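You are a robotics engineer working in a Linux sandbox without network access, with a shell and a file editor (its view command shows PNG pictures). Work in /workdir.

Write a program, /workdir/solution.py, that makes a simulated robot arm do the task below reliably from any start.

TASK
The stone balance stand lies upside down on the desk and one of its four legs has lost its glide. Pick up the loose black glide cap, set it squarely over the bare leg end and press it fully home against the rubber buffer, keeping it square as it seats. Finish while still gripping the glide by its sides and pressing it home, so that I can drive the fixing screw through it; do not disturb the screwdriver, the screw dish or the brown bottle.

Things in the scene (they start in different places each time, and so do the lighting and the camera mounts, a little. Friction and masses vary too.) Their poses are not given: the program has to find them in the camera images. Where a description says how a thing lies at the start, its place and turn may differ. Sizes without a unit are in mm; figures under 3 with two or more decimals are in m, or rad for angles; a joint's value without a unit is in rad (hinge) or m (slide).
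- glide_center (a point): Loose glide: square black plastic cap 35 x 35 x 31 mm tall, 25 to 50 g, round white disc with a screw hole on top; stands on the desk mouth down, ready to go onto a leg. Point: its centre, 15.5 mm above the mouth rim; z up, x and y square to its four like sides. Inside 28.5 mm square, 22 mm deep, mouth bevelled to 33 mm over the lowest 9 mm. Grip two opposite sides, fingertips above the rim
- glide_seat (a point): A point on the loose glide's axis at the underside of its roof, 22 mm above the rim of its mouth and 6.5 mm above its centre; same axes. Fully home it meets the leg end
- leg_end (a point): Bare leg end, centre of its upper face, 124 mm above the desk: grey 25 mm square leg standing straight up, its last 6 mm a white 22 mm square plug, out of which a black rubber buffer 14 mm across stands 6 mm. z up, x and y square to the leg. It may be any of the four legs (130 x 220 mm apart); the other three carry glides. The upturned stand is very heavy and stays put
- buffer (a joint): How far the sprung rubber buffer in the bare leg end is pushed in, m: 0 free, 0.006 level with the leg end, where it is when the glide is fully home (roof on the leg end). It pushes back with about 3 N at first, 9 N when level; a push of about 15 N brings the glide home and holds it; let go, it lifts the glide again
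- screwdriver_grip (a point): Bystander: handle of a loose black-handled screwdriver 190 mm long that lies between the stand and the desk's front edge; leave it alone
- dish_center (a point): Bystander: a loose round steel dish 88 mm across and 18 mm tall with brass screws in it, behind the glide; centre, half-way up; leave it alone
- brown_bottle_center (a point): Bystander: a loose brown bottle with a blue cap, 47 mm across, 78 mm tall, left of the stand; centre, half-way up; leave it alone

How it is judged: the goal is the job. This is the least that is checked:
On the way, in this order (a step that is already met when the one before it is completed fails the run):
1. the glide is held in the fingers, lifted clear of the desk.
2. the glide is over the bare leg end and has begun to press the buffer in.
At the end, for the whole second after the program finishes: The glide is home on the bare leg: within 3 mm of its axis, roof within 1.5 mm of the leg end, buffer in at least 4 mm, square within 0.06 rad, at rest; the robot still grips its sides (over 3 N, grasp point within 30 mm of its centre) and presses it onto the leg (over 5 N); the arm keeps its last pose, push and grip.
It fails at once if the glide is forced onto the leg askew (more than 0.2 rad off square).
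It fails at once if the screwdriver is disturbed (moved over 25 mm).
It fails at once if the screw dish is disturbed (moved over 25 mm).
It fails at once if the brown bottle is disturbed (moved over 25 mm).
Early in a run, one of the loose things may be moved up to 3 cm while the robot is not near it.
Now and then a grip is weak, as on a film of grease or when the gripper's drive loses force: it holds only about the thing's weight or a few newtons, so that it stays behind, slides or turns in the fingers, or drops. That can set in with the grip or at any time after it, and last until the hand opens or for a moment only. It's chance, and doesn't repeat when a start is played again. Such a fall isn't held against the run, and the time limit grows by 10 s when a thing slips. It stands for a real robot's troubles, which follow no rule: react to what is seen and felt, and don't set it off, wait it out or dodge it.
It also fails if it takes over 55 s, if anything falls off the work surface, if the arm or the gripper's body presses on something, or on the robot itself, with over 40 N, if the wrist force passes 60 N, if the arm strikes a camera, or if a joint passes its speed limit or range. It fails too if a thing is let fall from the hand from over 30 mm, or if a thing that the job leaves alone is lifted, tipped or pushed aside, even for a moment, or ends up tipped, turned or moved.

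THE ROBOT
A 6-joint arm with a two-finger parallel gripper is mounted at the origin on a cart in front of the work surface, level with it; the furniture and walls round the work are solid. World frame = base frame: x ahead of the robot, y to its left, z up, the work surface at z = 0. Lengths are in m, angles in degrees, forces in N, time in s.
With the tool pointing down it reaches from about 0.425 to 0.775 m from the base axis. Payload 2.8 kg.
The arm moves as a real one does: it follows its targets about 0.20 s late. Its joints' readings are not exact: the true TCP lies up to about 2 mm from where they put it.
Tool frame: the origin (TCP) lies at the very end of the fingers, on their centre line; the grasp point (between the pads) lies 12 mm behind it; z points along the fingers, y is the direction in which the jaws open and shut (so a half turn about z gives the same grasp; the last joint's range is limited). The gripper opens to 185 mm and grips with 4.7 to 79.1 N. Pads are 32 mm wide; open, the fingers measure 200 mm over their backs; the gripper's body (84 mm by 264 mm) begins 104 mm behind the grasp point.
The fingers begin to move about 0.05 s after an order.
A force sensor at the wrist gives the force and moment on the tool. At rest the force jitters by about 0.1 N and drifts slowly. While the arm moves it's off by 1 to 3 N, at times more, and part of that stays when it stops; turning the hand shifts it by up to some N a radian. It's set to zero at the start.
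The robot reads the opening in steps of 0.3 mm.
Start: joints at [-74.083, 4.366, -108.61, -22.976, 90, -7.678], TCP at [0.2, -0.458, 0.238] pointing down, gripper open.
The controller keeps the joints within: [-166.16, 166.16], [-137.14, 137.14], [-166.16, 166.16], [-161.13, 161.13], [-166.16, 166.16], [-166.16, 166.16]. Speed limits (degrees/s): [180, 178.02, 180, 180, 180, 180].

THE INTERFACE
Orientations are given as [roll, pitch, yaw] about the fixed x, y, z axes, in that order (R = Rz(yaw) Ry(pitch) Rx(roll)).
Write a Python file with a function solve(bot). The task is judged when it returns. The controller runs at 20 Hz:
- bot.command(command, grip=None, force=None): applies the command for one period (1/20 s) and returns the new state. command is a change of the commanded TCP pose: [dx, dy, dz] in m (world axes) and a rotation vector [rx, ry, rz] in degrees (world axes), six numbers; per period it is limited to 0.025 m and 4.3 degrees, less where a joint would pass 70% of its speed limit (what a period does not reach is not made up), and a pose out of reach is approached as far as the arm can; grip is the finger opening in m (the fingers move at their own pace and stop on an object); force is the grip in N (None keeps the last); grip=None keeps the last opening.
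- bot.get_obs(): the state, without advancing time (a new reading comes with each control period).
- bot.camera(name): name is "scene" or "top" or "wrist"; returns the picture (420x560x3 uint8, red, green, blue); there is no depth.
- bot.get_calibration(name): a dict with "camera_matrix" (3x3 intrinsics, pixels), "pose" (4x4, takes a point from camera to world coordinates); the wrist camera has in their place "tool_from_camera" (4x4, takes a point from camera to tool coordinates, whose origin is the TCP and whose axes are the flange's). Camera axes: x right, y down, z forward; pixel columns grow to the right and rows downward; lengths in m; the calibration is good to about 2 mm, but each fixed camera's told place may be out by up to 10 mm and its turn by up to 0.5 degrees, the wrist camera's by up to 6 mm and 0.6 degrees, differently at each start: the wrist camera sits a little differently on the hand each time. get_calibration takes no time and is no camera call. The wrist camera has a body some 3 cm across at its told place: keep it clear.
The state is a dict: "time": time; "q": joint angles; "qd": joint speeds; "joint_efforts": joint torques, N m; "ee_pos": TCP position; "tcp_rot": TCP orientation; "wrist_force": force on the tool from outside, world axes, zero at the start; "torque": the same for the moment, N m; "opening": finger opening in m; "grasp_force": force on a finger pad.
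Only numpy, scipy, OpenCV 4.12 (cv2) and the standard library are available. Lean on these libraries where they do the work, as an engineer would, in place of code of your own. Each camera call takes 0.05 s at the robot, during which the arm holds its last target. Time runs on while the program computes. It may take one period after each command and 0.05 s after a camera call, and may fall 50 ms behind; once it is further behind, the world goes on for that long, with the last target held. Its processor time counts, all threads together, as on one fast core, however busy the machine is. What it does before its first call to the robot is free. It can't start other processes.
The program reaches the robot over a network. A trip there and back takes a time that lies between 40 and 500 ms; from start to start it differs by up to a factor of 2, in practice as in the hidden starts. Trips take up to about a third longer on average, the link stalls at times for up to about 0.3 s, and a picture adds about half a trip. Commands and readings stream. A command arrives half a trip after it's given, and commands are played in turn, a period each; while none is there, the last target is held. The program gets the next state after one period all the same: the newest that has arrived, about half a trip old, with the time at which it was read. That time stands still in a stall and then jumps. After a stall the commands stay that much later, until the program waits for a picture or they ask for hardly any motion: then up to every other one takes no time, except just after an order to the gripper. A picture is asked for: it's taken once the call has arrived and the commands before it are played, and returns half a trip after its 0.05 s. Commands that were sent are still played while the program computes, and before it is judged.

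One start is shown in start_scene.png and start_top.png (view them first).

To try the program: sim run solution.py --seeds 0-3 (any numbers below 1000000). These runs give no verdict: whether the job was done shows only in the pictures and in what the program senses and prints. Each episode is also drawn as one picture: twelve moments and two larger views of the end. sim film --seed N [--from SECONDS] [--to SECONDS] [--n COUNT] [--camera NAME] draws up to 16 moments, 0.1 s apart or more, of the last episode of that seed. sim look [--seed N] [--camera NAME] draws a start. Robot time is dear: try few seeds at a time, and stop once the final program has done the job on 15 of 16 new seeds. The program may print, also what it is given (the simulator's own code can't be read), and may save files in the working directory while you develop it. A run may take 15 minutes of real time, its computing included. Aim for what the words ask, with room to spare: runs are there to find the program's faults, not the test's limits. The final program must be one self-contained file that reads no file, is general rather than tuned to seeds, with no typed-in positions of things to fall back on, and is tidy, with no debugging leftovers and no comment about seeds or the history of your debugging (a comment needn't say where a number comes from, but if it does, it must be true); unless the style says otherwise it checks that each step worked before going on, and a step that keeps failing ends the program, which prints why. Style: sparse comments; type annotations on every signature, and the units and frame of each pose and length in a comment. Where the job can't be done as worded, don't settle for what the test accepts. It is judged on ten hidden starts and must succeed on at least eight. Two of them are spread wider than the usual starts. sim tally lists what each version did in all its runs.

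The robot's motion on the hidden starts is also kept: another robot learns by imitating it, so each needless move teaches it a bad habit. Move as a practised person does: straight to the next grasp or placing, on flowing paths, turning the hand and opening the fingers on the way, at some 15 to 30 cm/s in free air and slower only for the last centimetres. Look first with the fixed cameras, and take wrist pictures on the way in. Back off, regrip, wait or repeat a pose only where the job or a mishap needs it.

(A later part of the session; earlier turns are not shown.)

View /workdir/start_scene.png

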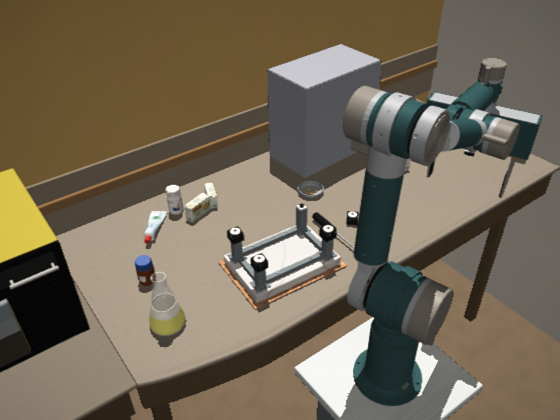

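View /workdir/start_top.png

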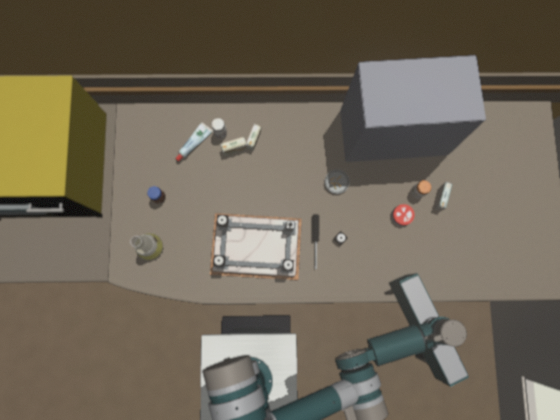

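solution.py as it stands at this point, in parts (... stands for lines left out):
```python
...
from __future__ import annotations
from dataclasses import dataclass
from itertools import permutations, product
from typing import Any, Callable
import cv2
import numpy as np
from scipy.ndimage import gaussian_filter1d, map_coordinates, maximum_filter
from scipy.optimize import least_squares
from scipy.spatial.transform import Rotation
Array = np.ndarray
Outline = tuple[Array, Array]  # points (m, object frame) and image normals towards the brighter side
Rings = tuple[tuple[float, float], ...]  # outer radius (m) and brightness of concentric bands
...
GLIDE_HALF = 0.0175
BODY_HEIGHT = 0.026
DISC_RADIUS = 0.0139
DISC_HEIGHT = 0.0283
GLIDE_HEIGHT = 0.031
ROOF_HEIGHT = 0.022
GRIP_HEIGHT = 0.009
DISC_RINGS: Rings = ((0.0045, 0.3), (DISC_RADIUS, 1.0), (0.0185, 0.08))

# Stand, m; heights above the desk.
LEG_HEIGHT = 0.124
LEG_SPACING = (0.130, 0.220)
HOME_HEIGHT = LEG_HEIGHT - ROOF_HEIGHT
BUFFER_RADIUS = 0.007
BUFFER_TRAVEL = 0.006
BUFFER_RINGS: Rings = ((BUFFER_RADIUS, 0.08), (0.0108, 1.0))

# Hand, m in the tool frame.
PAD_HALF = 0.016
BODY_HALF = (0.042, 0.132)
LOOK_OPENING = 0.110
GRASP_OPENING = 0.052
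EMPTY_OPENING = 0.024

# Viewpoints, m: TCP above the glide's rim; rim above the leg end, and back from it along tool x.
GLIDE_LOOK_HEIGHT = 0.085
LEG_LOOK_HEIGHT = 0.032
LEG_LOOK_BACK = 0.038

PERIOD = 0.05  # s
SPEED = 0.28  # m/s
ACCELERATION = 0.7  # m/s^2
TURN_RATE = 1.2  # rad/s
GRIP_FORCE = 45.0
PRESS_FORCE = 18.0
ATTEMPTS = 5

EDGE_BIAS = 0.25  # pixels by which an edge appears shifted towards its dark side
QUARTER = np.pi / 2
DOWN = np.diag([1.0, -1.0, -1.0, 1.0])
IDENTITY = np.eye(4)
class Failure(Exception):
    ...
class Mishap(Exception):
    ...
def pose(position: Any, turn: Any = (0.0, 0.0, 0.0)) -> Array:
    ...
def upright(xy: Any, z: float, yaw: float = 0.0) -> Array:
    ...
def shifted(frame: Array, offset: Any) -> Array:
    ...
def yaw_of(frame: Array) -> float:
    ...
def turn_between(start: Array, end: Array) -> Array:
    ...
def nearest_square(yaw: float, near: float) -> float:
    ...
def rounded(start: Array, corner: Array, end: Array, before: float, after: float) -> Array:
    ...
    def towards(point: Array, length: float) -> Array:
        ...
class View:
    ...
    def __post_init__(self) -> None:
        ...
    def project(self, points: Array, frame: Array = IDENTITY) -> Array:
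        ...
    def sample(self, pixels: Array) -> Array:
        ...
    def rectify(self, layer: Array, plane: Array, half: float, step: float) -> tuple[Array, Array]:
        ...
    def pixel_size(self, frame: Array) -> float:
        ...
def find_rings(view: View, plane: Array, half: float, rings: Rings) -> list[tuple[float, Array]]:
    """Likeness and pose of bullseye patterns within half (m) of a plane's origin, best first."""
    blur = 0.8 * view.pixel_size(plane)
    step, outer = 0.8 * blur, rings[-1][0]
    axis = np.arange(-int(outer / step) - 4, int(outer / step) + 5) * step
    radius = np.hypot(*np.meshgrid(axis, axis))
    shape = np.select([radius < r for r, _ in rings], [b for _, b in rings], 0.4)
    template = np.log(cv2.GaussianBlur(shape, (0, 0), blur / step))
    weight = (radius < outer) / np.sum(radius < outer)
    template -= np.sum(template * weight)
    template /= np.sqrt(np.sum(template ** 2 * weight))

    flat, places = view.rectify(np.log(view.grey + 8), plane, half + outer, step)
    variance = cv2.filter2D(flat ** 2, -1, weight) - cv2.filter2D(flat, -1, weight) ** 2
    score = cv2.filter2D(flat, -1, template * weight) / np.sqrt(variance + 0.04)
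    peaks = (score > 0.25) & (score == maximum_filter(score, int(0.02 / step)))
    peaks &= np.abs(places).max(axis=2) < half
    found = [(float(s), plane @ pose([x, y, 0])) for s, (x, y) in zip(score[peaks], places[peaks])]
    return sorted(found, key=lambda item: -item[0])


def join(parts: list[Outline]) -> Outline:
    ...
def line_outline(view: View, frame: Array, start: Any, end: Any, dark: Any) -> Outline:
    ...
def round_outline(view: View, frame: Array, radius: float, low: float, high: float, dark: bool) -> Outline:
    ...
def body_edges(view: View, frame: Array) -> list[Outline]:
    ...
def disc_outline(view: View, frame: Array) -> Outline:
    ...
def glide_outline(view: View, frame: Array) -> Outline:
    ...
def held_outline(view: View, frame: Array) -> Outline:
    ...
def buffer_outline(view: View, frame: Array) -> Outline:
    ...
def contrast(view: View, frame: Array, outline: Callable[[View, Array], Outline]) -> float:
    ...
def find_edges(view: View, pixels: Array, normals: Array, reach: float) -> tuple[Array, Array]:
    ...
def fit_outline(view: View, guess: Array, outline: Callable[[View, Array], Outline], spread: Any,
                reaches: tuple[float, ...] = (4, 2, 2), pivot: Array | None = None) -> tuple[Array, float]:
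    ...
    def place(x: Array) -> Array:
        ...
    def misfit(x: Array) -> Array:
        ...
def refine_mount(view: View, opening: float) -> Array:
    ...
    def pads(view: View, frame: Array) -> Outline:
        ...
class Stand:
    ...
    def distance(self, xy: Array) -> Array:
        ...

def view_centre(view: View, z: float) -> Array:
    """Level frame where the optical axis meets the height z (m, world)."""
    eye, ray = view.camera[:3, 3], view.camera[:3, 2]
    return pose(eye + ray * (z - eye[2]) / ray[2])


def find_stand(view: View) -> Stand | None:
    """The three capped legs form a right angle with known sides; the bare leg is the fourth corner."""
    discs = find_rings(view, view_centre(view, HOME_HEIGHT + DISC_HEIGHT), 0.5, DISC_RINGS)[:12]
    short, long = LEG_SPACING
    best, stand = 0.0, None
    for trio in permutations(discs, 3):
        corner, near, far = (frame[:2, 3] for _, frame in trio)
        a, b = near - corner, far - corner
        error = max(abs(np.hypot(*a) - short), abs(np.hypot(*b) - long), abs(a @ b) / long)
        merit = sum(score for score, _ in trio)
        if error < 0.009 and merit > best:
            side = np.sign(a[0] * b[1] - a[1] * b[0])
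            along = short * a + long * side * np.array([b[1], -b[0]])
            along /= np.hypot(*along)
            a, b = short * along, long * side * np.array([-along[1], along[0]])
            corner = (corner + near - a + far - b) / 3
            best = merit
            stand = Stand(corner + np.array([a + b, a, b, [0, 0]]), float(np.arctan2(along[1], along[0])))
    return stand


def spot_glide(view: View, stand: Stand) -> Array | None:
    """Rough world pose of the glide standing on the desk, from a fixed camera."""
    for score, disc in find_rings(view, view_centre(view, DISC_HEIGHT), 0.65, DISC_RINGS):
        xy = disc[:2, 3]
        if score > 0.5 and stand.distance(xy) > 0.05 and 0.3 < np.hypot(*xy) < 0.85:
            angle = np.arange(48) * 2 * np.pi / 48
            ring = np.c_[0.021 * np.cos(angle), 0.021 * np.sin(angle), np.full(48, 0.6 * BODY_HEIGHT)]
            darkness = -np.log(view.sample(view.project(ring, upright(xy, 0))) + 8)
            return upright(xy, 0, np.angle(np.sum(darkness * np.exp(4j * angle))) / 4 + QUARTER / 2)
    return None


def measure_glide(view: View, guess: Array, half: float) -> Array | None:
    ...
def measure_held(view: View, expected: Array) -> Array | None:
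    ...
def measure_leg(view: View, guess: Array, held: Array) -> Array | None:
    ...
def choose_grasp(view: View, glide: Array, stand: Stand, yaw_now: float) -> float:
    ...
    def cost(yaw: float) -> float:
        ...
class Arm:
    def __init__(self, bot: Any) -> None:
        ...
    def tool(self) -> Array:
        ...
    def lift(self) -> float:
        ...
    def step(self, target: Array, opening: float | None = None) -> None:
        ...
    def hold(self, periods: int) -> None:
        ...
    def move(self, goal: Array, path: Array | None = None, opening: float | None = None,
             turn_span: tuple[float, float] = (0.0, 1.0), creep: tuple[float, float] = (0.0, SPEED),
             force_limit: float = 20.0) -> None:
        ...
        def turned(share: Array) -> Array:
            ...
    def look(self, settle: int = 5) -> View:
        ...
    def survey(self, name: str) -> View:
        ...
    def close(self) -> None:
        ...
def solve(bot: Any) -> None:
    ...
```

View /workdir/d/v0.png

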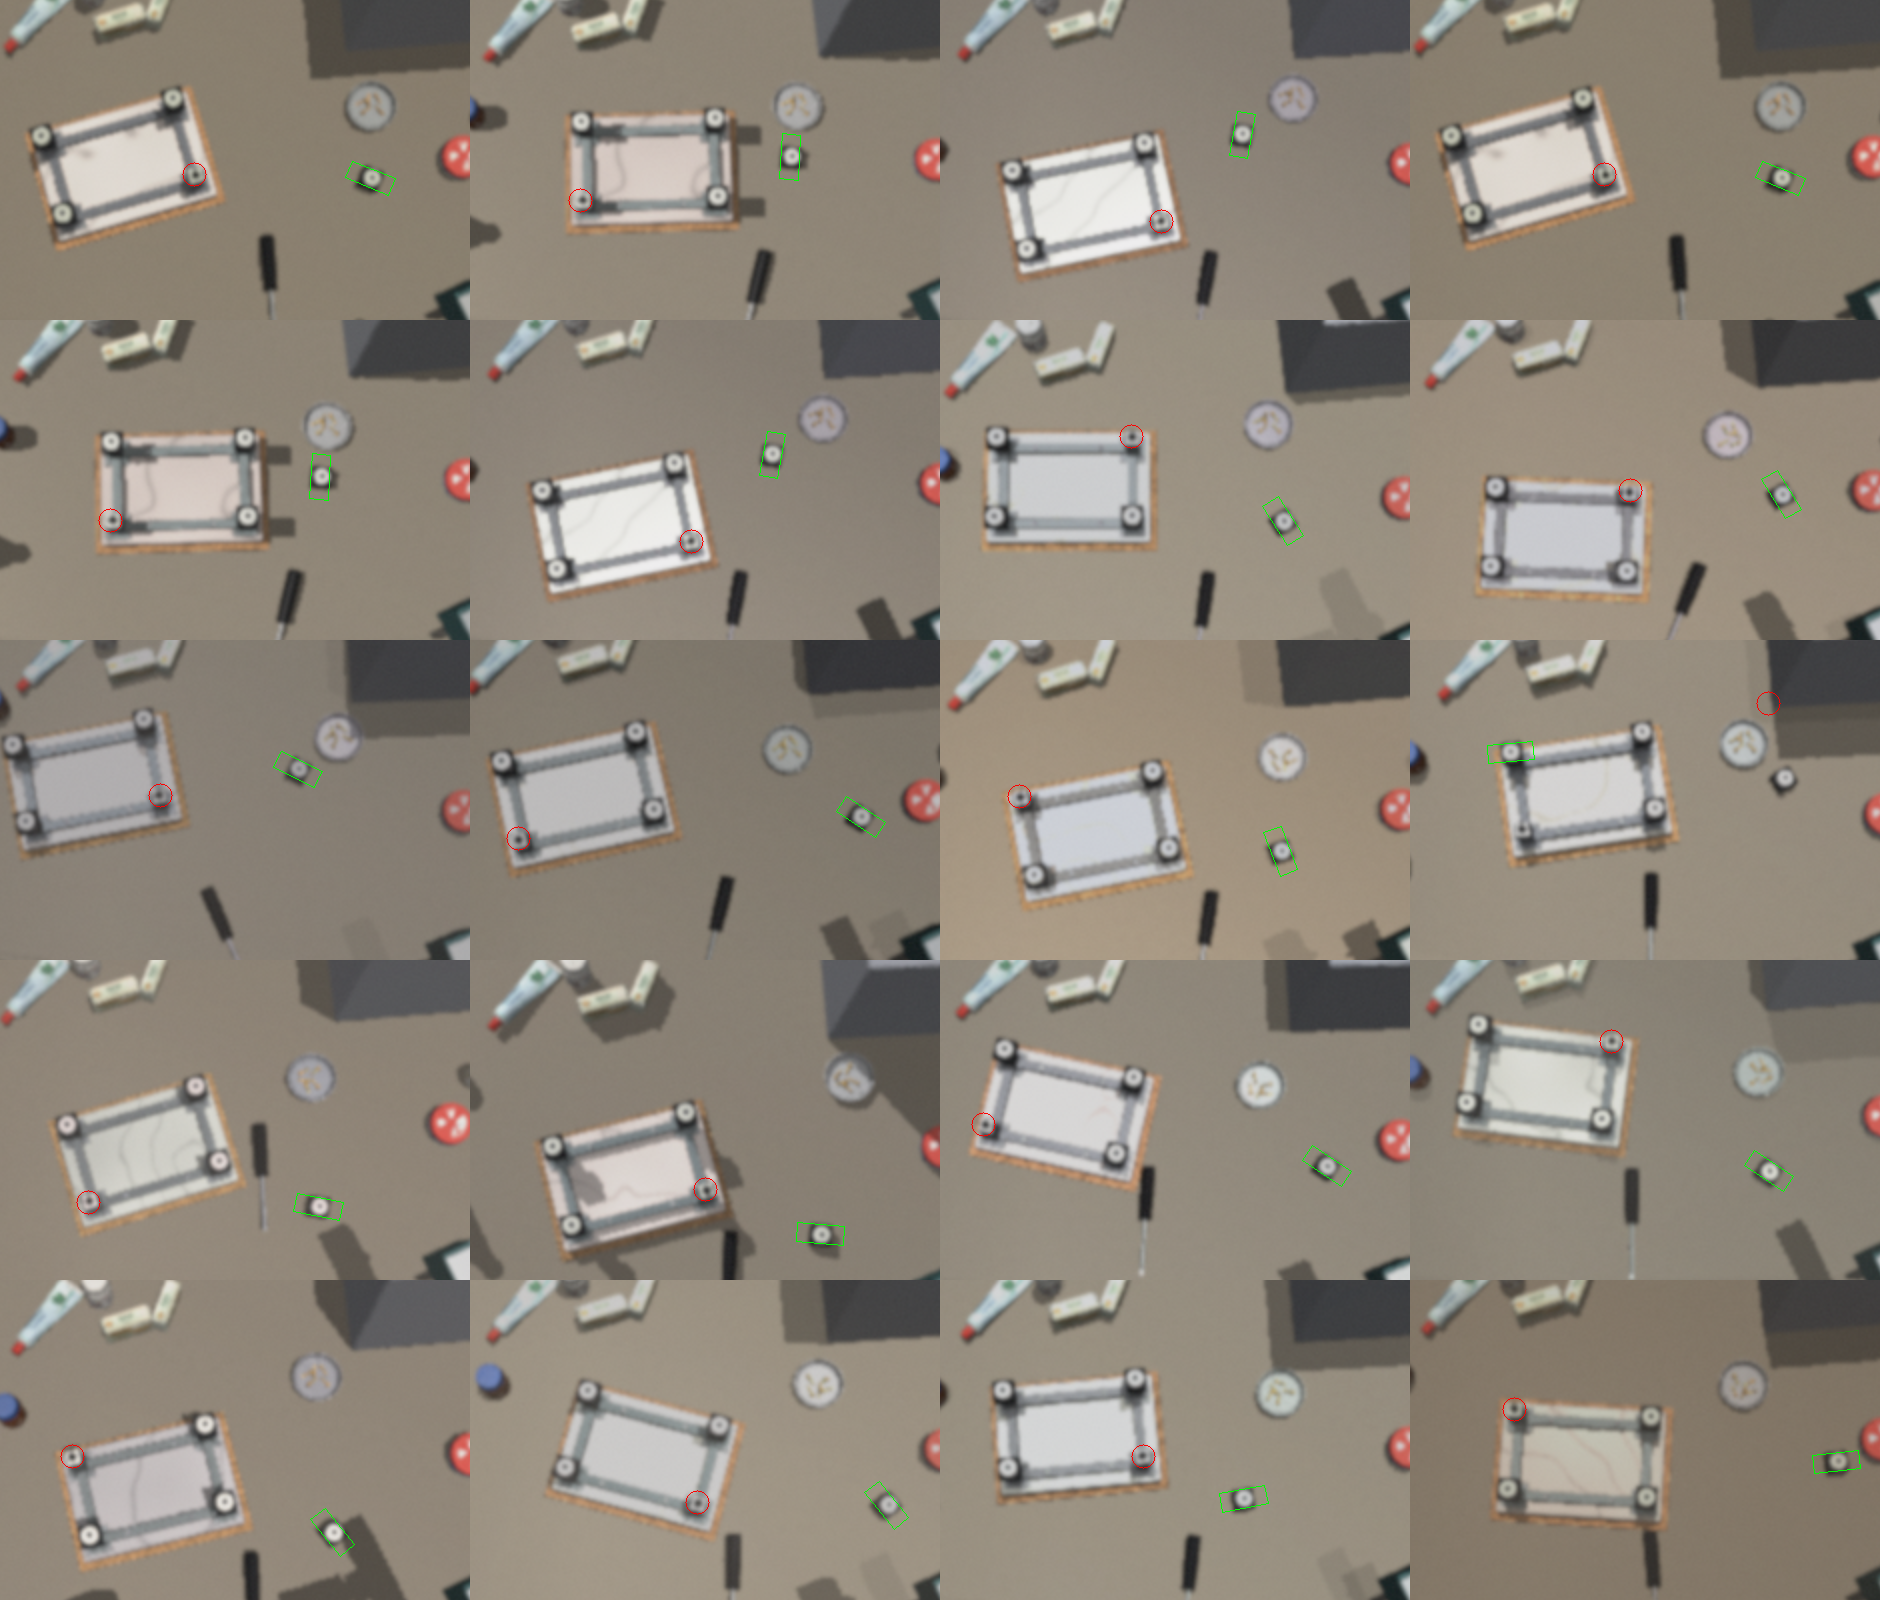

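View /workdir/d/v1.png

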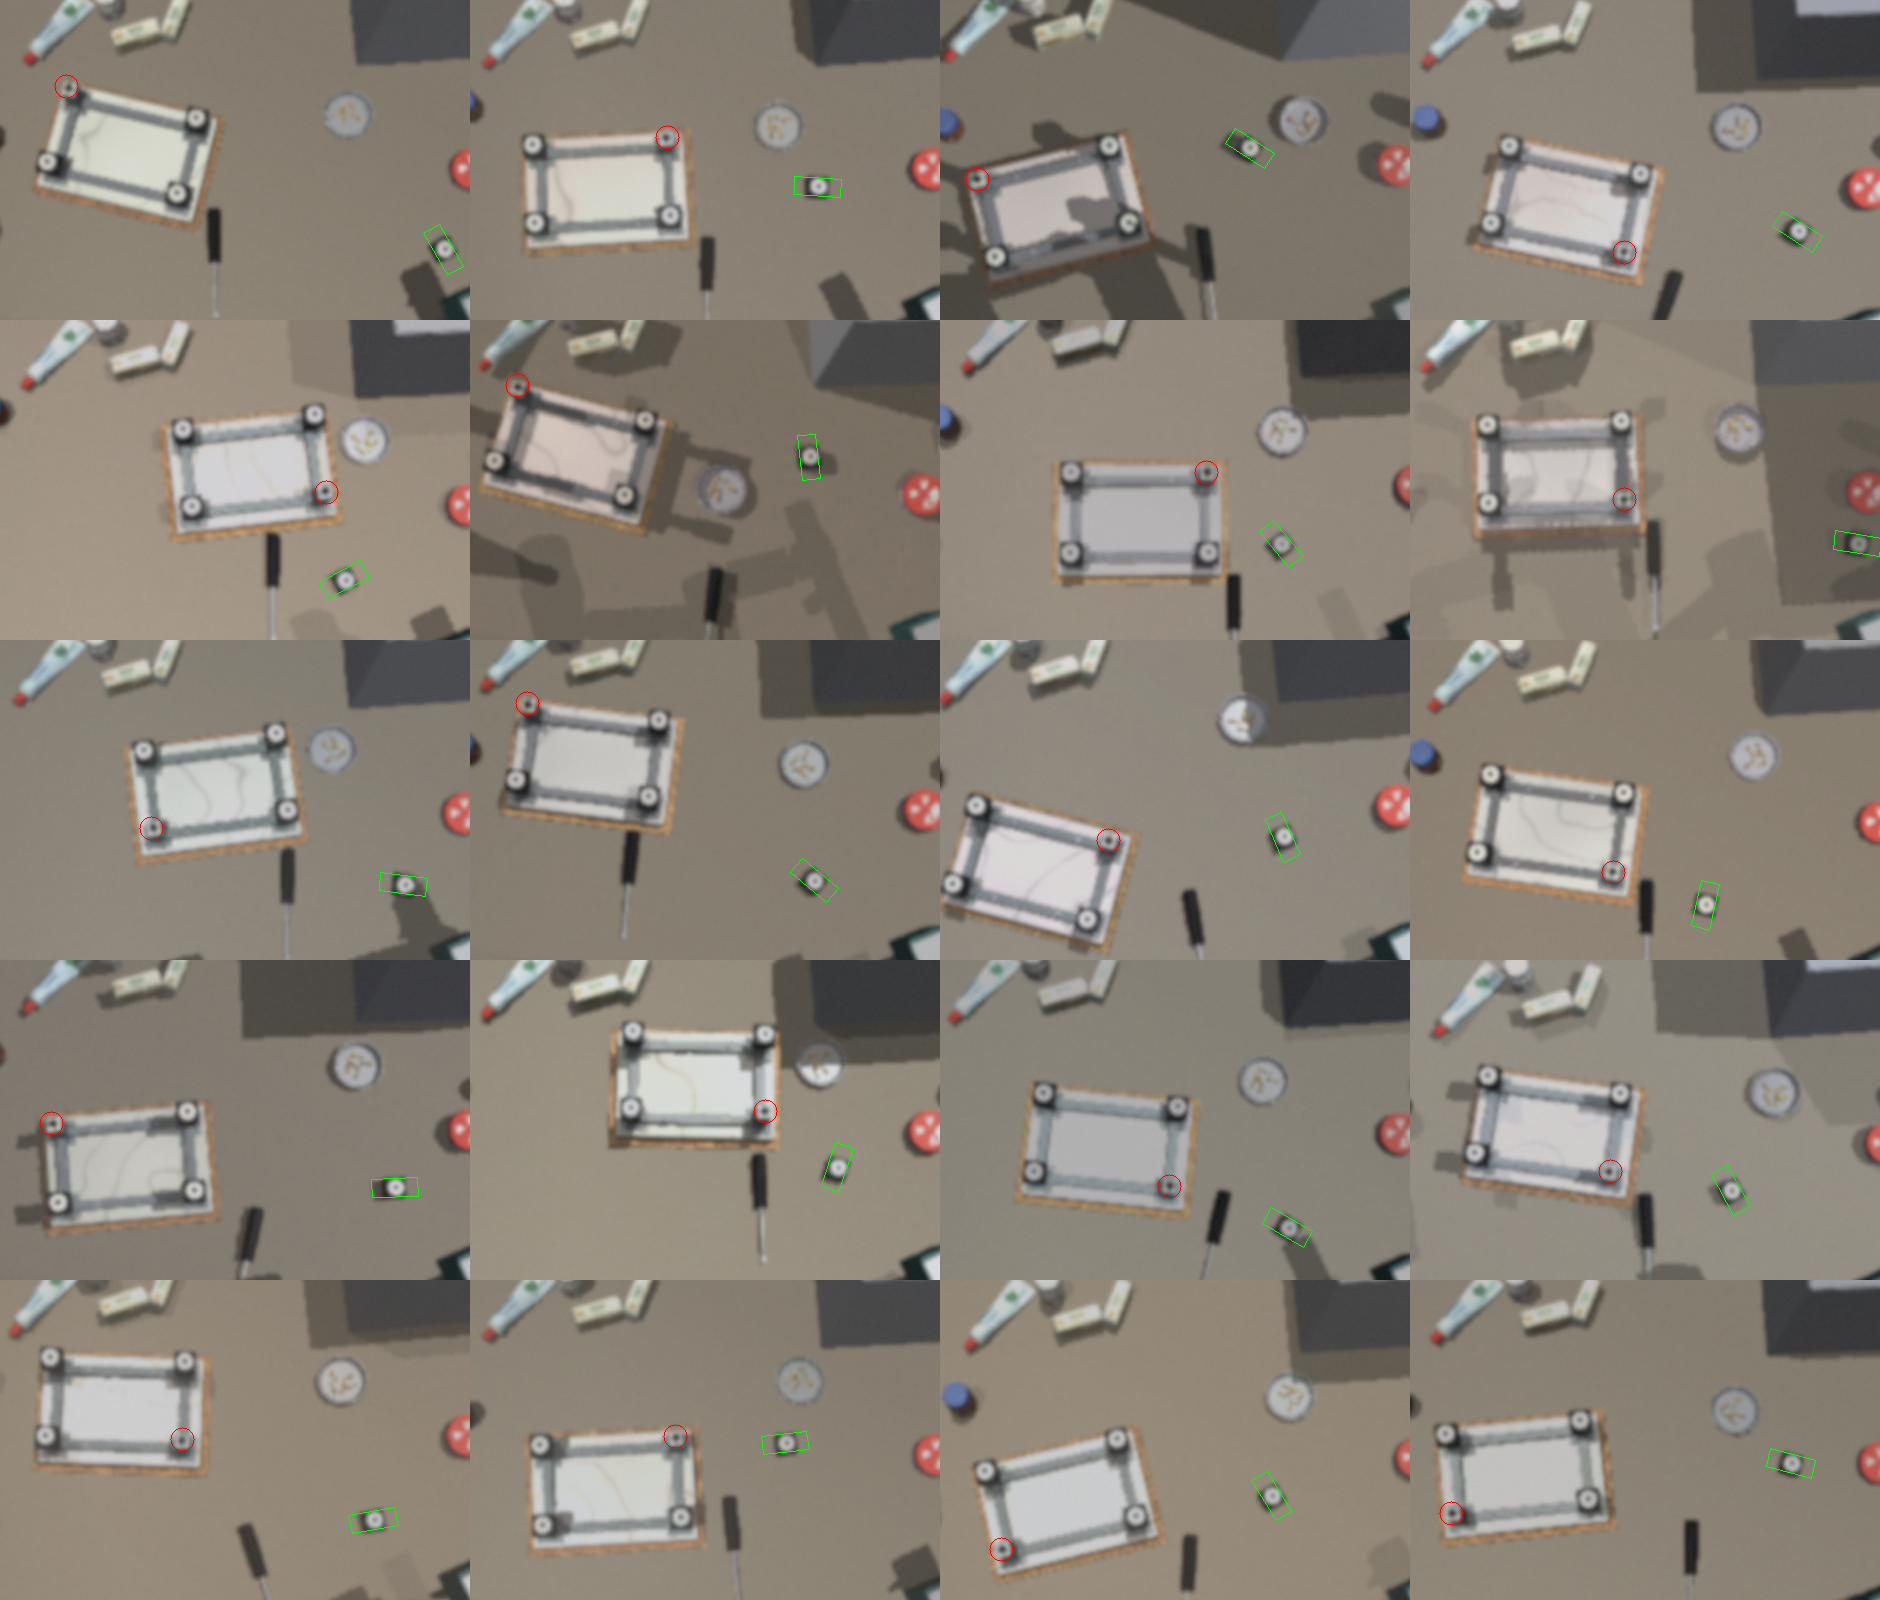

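```bash
cd /workdir; python3 - <<'E'
s=open('solution.py').read()
a=s.index("def find_stand");b=s.index("def spot_glide")
s=s[:a]+'''def find_stand(view: View) -> Stand | None:
    """Three capped legs form a right angle round the pale slab; the bare leg is the fourth corner."""
    discs = find_rings(view, view_centre(view, HOME_HEIGHT + DISC_HEIGHT), 0.5, DISC_RINGS)[:12]
    short, long = LEG_SPACING
    best, stand = -np.inf, None
    for trio in permutations(discs, 3):
        corner, near, far = (frame[:2, 3] for _, frame in trio)
        a, b = near - corner, far - corner
        if max(abs(np.hypot(*a) - short), abs(np.hypot(*b) - long), abs(a @ b) / long) > 0.009:
            continue
        side = np.sign(a[0] * b[1] - a[1] * b[0])
        along = short * a + long * side * np.array([b[1], -b[0]])
        along /= np.hypot(*along)
        a, b = short * along, long * side * np.array([-along[1], along[0]])
        legs = (corner + near - a + far - b) / 3 + np.array([a + b, a, b, [0, 0]])
        slab, _ = view.rectify(view.grey, upright(legs.mean(axis=0), SLAB_HEIGHT), 0.04, 0.005)
        buffers = find_rings(view, upright(legs[0], LEG_HEIGHT), 0.008, BUFFER_RINGS)
        merit = sum(score for score, _ in [*trio, *buffers[:1]]) + np.log(slab.mean() + 1)
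        if merit > best:
            best, stand = merit, Stand(legs, float(np.arctan2(along[1], along[0])))
    return stand


'''+s[b:]
s=s.replace("LEG_SPACING = (0.130, 0.220)\n","LEG_SPACING = (0.130, 0.220)\nSLAB_HEIGHT = 0.035\n")
s=s.replace('''    found = [(float(s), plane @ pose([x, y, 0])) for s, (x, y) in zip(score[peaks], places[peaks])]
''','''    found = []
    for row, column in np.argwhere(peaks):
        near = np.s_[row - 2:row + 3, column - 2:column + 3]
        xy = np.average(places[near], axis=(0, 1), weights=np.maximum(score[near] - 0.6 * score[row, column], 0))
        found.append((float(score[row, column]), plane @ pose([*xy, 0])))
''')
s=s.replace("GRASP_OPENING = 0.052","GRASP_OPENING = 0.048")
open('solution.py','w').write(s)
E
python3 t3.py | sed -n '3,10p;38,42p'
cat > wrap.py <<'E'

import pickle as _pk, os as _os, traceback as _tb
_solve=solve
class _Rec:
    def __init__(s,b): s.b=b;s.log=[];s.pics=[];s.cal={n:b.get_calibration(n) for n in('top','scene','wrist')}
    def command(s,c,grip=None,force=None):
        o=s.b.command(c,grip=grip,force=force);s.log.append((np.array(c),grip,o));return o
    def get_obs(s): return s.b.get_obs()
    def get_calibration(s,n): return s.b.get_calibration(n)
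    def camera(s,n):
        im=s.b.camera(n);s.pics.append((n,im,s.b.get_obs(),len(s.log)));return im
def solve(bot):
    np.set_printoptions(precision=4,suppress=True,linewidth=200)
    r=_Rec(bot)
    try:_solve(r)
    except Exception: print(_tb.format_exc())
    key='%.5f'%r.cal['top']['pose'][0,3]
    print('log',key,'trip %.2f'%((r.pics[1][2]['time']-r.pics[0][2]['time'])/1.5))
    _pk.dump((r.log,r.pics,r.cal),open(f'd/r_{key}.pkl','wb'))
E
cat > dev.sh <<'E'
cat solution.py $2 wrap.py > dev.py; sim run dev.py --seeds $1
E
cat > show.py <<'E'
import pickle,sys,numpy as np,cv2
np.set_printoptions(precision=4,suppress=True,linewidth=200)
log,pics,cal=pickle.load(open(f'd/r_{sys.argv[1]}.pkl','rb'))
t0,t1=float(sys.argv[2]),float(sys.argv[3]);k=int(sys.argv[4]) if len(sys.argv)>4 else 1
p=log[0][2]['ee_pos'].copy()
print([(q[0],q[2]['time']) for q in pics])
for i,(c,g,o) in enumerate(log):
    p=p+c[:3]
    if t0<=o['time']<=t1 and (i%k==0 or g is not None): print(i,round(o['time'],2),p,o['ee_pos'],o['tcp_rot'].round(1),o['wrist_force'].round(1),round(o['opening'],4),round(o['grasp_force'],1),g)
ims=[q[1][...,::-1] for q in pics];ims+=[ims[0]*0]*(-len(ims)%3)
cv2.imwrite('d/v.png',np.vstack([np.hstack(ims[i:i+3]) for i in range(0,len(ims),3)]))
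E
sh dev.sh 1
```

```text
   find_stand 0.066
Stand(legs=array([[ 0.4523, -0.0359],
       [ 0.4163,  0.1811],
       [ 0.5806, -0.0146],
       [ 0.5445,  0.2024]]), yaw=-2.977146929672722)
   spot_glide 0.073
   choose_grasp 0.003
[ 0.5808 -0.3237  0.    ] 0.06867971281688288 0.06867971281688288
7 [0.69, 0.66, 0.64, 0.62, 0.51, 0.46, 0.44] [0.71, 0.69, 0.69, 0.66, 0.51, 0.45, 0.45] [ 0.6372 -0.0468] [ 0.5123 -0.3069] 0.26
8 [0.7, 0.7, 0.66, 0.65, 0.48, 0.47, 0.46] [0.74, 0.7, 0.7, 0.69, 0.46, 0.45, 0.45] [ 0.5476 -0.094 ] [ 0.5587 -0.3574] 0.264
9 [0.65, 0.64, 0.64, 0.6, 0.45, 0.44, 0.43] [0.68, 0.67, 0.63, 0.62, 0.45, 0.44, 0.42] [0.5736 0.0043] [ 0.6397 -0.2316] 0.244
10 [0.71, 0.65, 0.61, 0.6, 0.46, 0.44, 0.43] [0.74, 0.71, 0.67, 0.66, 0.45, 0.44, 0.44] [0.5024 0.1825] [ 0.5553 -0.3901] 0.358
11 [0.71, 0.68, 0.68, 0.66, 0.52, 0.46, 0.45] [0.72, 0.72, 0.7, 0.7, 0.49, 0.45, 0.44] [0.5709 0.1351] [ 0.4957 -0.3027] 0.197
seed 1: ran (7.15 s, 0.15 s of it while the program computed)
  peaks (forces smoothed over 0.04 s; joint_speed as a share of its limit): {'wrist_N': 2.84, 'joint_speed': 0.2}
  printed:
    glide [ 0.5078 -0.3648  0.    ] [ 0.5154 -0.3803 -0.    ] -0.4220513648005779 1.1568378358340363
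    Traceback (most recent call last):
      File "/workdir/dev.py", line 542, in solve
        try:_solve(r)
            ~~~~~~^^^
      File "/workdir/dev.py", line 508, in solve
        arm.move(goal, rounded(start, np.r_[start[:2], goal[2, 3]], goal[:3, 3], 0.13, 0.1), None, (0.2, 1))
        ~~~~~~~~^^^^^^^^^^^^^^^^^^^^^^^^^^^^^^^^^^^^^^^^^^^^^^^^^^^^^^^^^^^^^^^^^^^^^^^^^^^^^^^^^^^^^^^^^^^^
      File "/workdir/dev.py", line 455, in move
        self.step(target, opening)
        ~~~~~~~~~^^^^^^^^^^^^^^^^^
      File "/workdir/dev.py", line 422, in step
        raise Mishap("the glide slipped out of the fingers")
    program.Mishap: the glide slipped out of the fingers
    
    log 0.30134 trip 0.27
seed 1 drawn, picture: /workdir/pics/film_3_1.png
1 run
```

```bash
cd /workdir; python3 show.py 0.30134 3 8; python3 t3.py | grep '^12 '
```

View /workdir/pics/film_3_1.png

```text
[('wrist', 0.2833), ('top', 0.6833), ('wrist', 3.325)]
42 3.38 [ 0.508  -0.3651  0.0846] [ 0.5078 -0.3656  0.0864] [180.   -0.1 -24.2] [1.3 2.4 0.1] 0.1101 0.0 0.048
43 3.42 [ 0.5084 -0.366   0.0836] [ 0.5078 -0.3655  0.0862] [180.   -0.1 -24.2] [1.5 2.5 0.1] 0.1101 0.0 None
44 3.48 [ 0.5093 -0.3676  0.0814] [ 0.5078 -0.3655  0.0861] [180.   -0.1 -24.2] [1.5 2.4 0.1] 0.1101 0.0 None
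45 3.52 [ 0.5106 -0.3701  0.0777] [ 0.5079 -0.3654  0.086 ] [180.   -0.1 -24.2] [1.4 2.3 0.1] 0.1101 0.0 None
46 3.57 [ 0.5122 -0.3731  0.0722] [ 0.5079 -0.3654  0.086 ] [180.   -0.1 -24.2] [ 1.4  2.4 -0.1] 0.1101 0.0 None
47 3.62 [ 0.5137 -0.3761  0.0649] [ 0.5079 -0.3654  0.0859] [180.   -0.1 -24.2] [1.5 2.4 0. ] 0.1086 0.0 None
48 3.67 [ 0.5149 -0.3783  0.056 ] [ 0.5079 -0.3654  0.0859] [180.   -0.1 -24.2] [1.3 2.6 0. ] 0.1036 0.0 None
49 3.73 [ 0.5155 -0.3794  0.0465] [ 0.5082 -0.3657  0.0856] [180.   -0.1 -24.2] [1.5 2.7 0.1] 0.0942 0.0 None
50 3.77 [ 0.5155 -0.3795  0.038 ] [ 0.5087 -0.3661  0.0851] [180.   -0.1 -24.1] [1.2 2.8 0.4] 0.0852 0.0 None
51 3.83 [ 0.5155 -0.3795  0.0311] [ 0.5097 -0.367   0.0838] [179.9  -0.2 -24.1] [1.2 2.6 0.4] 0.0758 0.0 None
52 3.87 [ 0.5155 -0.3795  0.0259] [ 0.5108 -0.368   0.082 ] [179.9  -0.2 -24. ] [0.9 2.6 0.5] 0.068 0.0 None
53 3.92 [ 0.5155 -0.3795  0.0219] [ 0.5125 -0.3696  0.0786] [179.9  -0.2 -23.9] [0.9 3.1 0.5] 0.0587 0.0 None
54 3.98 [ 0.5155 -0.3795  0.0187] [ 0.5145 -0.372   0.0726] [179.9  -0.2 -23.8] [0.9 2.6 0.2] 0.0512 0.0 None
55 4.03 [ 0.5155 -0.3795  0.0157] [ 0.5157 -0.3741  0.0658] [179.9  -0.2 -23.7] [0.8 2.3 0.5] 0.049 0.0 None
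56 4.07 [ 0.5155 -0.3795  0.0127] [ 0.5164 -0.3755  0.0593] [180.   -0.1 -23.6] [1.9 2.6 0.6] 0.0484 0.0 None
57 4.12 [ 0.5155 -0.3795  0.0102] [ 0.5168 -0.3767  0.0496] [180.   -0.  -23.6] [ 1.3  2.  -0.5] 0.048 0.0 None
58 4.17 [ 0.5155 -0.3795  0.0084] [ 0.5172 -0.3774  0.0434] [180.    0.  -23.5] [ 1.3  2.3 -0.7] 0.048 0.0 None
59 4.22 [ 0.5155 -0.3795  0.0077] [ 0.5178 -0.3783  0.036 ] [180.   -0.  -23.5] [ 1.8  2.  -1.1] 0.048 0.0 None
60 4.28 [ 0.5155 -0.3795  0.0075] [ 0.5184 -0.3791  0.031 ] [180.   -0.1 -23.5] [ 2.   2.5 -0.7] 0.048 0.0 None
61 4.32 [ 0.5155 -0.3795  0.0075] [ 0.5187 -0.3798  0.0277] [179.9  -0.2 -23.5] [ 2.2  1.9 -0.2] 0.048 0.0 None
62 4.38 [ 0.5155 -0.3795  0.0075] [ 0.5185 -0.3802  0.0233] [179.9  -0.2 -23.5] [1.8 2.2 0.5] 0.048 0.0 None
63 4.42 [ 0.5155 -0.3795  0.0075] [ 0.518  -0.3803  0.0197] [180.   -0.1 -23.6] [1.5 1.8 0.3] 0.048 0.0 None
64 4.47 [ 0.5155 -0.3795  0.0075] [ 0.5175 -0.3802  0.0169] [180.   -0.1 -23.6] [ 1.5  2.5 -0.3] 0.048 0.0 None
65 4.52 [ 0.5155 -0.3795  0.0075] [ 0.5169 -0.3801  0.0141] [180.   -0.1 -23.6] [ 1.7  2.5 -0.2] 0.048 0.0 0.0
66 4.57 [ 0.5155 -0.3795  0.0075] [ 0.5165 -0.3801  0.012 ] [180.   -0.  -23.6] [ 1.7  2.4 -0.3] 0.048 0.0 None
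67 4.62 [ 0.5155 -0.3795  0.0075] [ 0.5162 -0.3801  0.0105] [-180.     0.   -23.6] [ 1.7  2.2 -0.2] 0.048 0.0 None
68 4.67 [ 0.5155 -0.3795  0.0075] [ 0.5161 -0.3802  0.0098] [-180.     0.   -23.6] [ 1.4  2.1 -0.2] 0.048 0.0 None
69 4.72 [ 0.5155 -0.3795  0.0075] [ 0.5161 -0.3802  0.0095] [-180.    -0.   -23.7] [1.5 2.4 0.1] 0.048 0.0 None
70 4.77 [ 0.5155 -0.3795  0.0075] [ 0.5161 -0.3802  0.0093] [-180.    -0.   -23.7] [1.5 2.5 0. ] 0.0474 0.0 None
71 4.83 [ 0.5155 -0.3795  0.0075] [ 0.5161 -0.3803  0.0092] [-180.    -0.   -23.7] [1.5 2.5 0.1] 0.0402 0.0 None
72 4.88 [ 0.5155 -0.3795  0.0075] [ 0.5161 -0.3803  0.0091] [-180.    -0.   -23.7] [1.4 2.5 1.3] 0.0349 45.0 None
73 4.92 [ 0.5155 -0.3795  0.0081] [ 0.5161 -0.3803  0.0091] [-180.    -0.   -23.7] [1.3 2.6 1.4] 0.0349 45.0 None
74 4.97 [ 0.5155 -0.3795  0.0098] [ 0.5161 -0.3803  0.0091] [-180.    -0.1  -23.7] [1.1 2.6 2.1] 0.0349 45.0 None
75 5.03 [ 0.5155 -0.3795  0.013 ] [ 0.5161 -0.3803  0.0091] [-180.    -0.1  -23.7] [0.9 2.8 3. ] 0.0349 45.0 None
76 5.07 [ 0.5155 -0.3795  0.018 ] [ 0.5161 -0.3803  0.0091] [-180.    -0.1  -23.7] [1.7 2.1 2.1] 0.0349 33.7 None
77 5.12 [ 0.5155 -0.3795  0.0247] [ 0.516  -0.3802  0.0089] [-180.    -0.   -23.7] [1.6 2.1 0.7] 0.0349 4.5 None
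78 5.17 [ 0.5155 -0.3795  0.0331] [ 0.5159 -0.3801  0.0086] [-180.    -0.   -23.7] [1.4 2.2 0.2] 0.0349 1.4 None
79 5.22 [ 0.5155 -0.3793  0.0433] [ 0.5158 -0.38    0.0085] [-180.     0.   -23.7] [1.5 2.4 0.3] 0.0349 1.1 None
80 5.28 [ 0.5154 -0.3787  0.0551] [ 0.5158 -0.38    0.0084] [-180.     0.   -23.7] [1.6 2.4 0.4] 0.0349 1.1 None
81 5.32 [ 0.5152 -0.3774  0.0682] [ 0.5157 -0.38    0.0085] [-180.     0.   -23.7] [1.9 2.  0.4] 0.0349 1.1 None
82 5.37 [ 0.5149 -0.3752  0.0818] [ 0.515  -0.3793  0.0088] [-179.9    0.2  -23.7] [ 1.5  2.2 -1.1] 0.0349 1.1 None
83 5.42 [ 0.5145 -0.3719  0.0954] [ 0.5142 -0.3786  0.0107] [-179.8    0.4  -23.7] [ 1.5  2.1 -1.9] 0.0349 1.1 None
84 5.47 [ 0.5138 -0.3673  0.1086] [ 0.5135 -0.3779  0.0146] [-179.8    0.5  -23.7] [ 1.4  2.2 -1.3] 0.0349 1.1 None
85 5.53 [ 0.513  -0.3612  0.1211] [ 0.5127 -0.3772  0.0216] [-179.8    0.6  -23.7] [ 1.6  2.4 -0.9] 0.0349 1.1 None
86 5.58 [ 0.5119 -0.3534  0.1327] [ 0.5125 -0.3771  0.0296] [-179.8    0.6  -23.7] [ 2.2  2.5 -1.2] 0.0331 0.0 None
87 5.62 [ 0.5105 -0.3438  0.1427] [ 0.5125 -0.3771  0.0394] [-179.8    0.6  -23.7] [ 1.1  2.6 -0.9] 0.0153 0.0 None
12 [0.72, 0.69, 0.67, 0.66, 0.51, 0.46, 0.45] [0.72, 0.71, 0.68, 0.67, 0.47, 0.46, 0.45] [0.5169 0.0837] [ 0.6233 -0.3636] 0.238
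```

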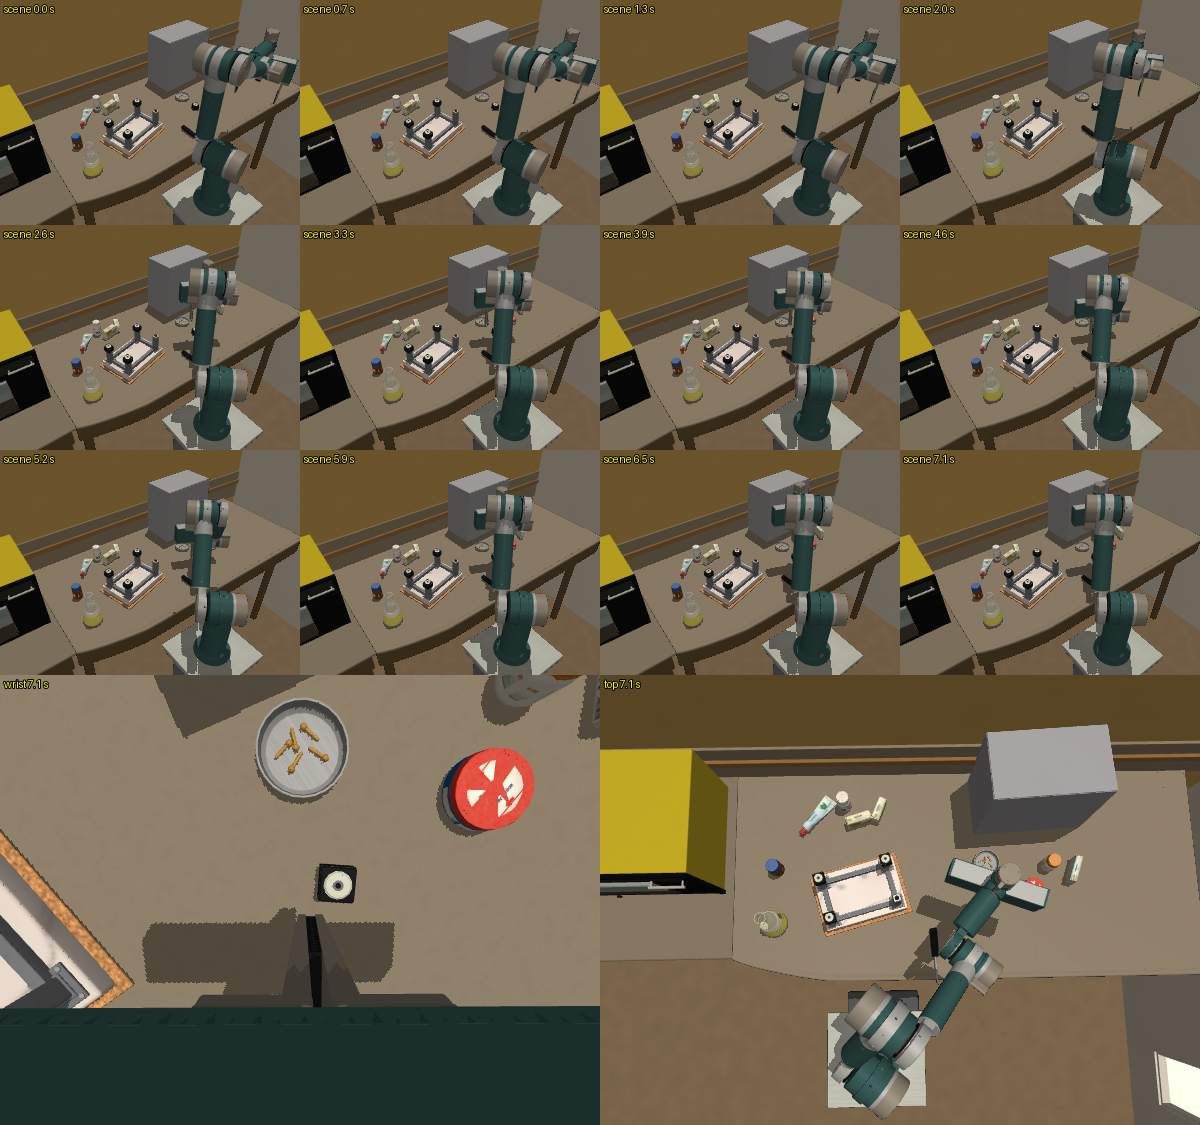

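```bash
cd /workdir; sed -i 's/^ACCELERATION = 0.7/ACCELERATION = 0.5/' solution.py; sh dev.sh 2-4
```

```text
seed 2: ran (16.97 s, 0.19 s of it while the program computed)
  peaks (forces smoothed over 0.04 s; joint_speed as a share of its limit): {'wrist_N': 33.39, 'joint_speed': 0.32}
  printed:
    glide [ 0.5712 -0.2853  0.    ] [ 0.5781 -0.2777  0.    ] -1.7097040807124328 1.4170196077550814
    held [-0.0002 -0.0002 -0.0012] [ 0.      0.0028 -0.0031]
    leg [0.4914 0.0731] [0.4983 0.0807] [0.4824 0.0697]
    end [0.4837 0.0698 0.1008] [-0.001  -0.0073 -0.0001]
    log 0.29112 trip 0.17
seed 3: ran (17.4 s, 0.25 s of it while the program computed)
  peaks (forces smoothed over 0.04 s; joint_speed as a share of its limit): {'wrist_N': 24.21, 'joint_speed': 0.4}
  printed:
    glide [ 0.6073 -0.2567  0.    ] [ 0.6283 -0.256  -0.    ] -1.7715743588376118 1.3812691603398364
    held [-0.0019 -0.0001 -0.0012] [-0.0005  0.0034  0.003 ]
    leg [ 0.446 -0.109] [ 0.467  -0.1083] [ 0.4454 -0.1016]
    end [ 0.4471 -0.1022  0.1012] [-0.0027 -0.0077 -0.0061]
    log 0.30591 trip 0.18
seed 4: ran (19.19 s, 0.19 s of it while the program computed)
  peaks (forces smoothed over 0.04 s; joint_speed as a share of its limit): {'wrist_N': 4.47, 'joint_speed': 0.25}
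  printed:
    glide [ 0.5022 -0.3246  0.    ] [ 0.514  -0.3294 -0.    ] -1.051485912855685 0.5130818072020097
    held [-0.0001  0.     -0.0004] [-0.0002 -0.0068  0.0012]
    leg [ 0.6356 -0.0722] [ 0.6474 -0.077 ] [ 0.6457 -0.0732]
    end [ 0.646  -0.0729  0.1064] [-0.0014 -0.0081  0.0039]
    log 0.30435 trip 0.26
seed 2 drawn, picture: /workdir/pics/film_6_2.png
seed 3 drawn, picture: /workdir/pics/film_6_3.png
seed 4 drawn, picture: /workdir/pics/film_6_4.png
3 run
```

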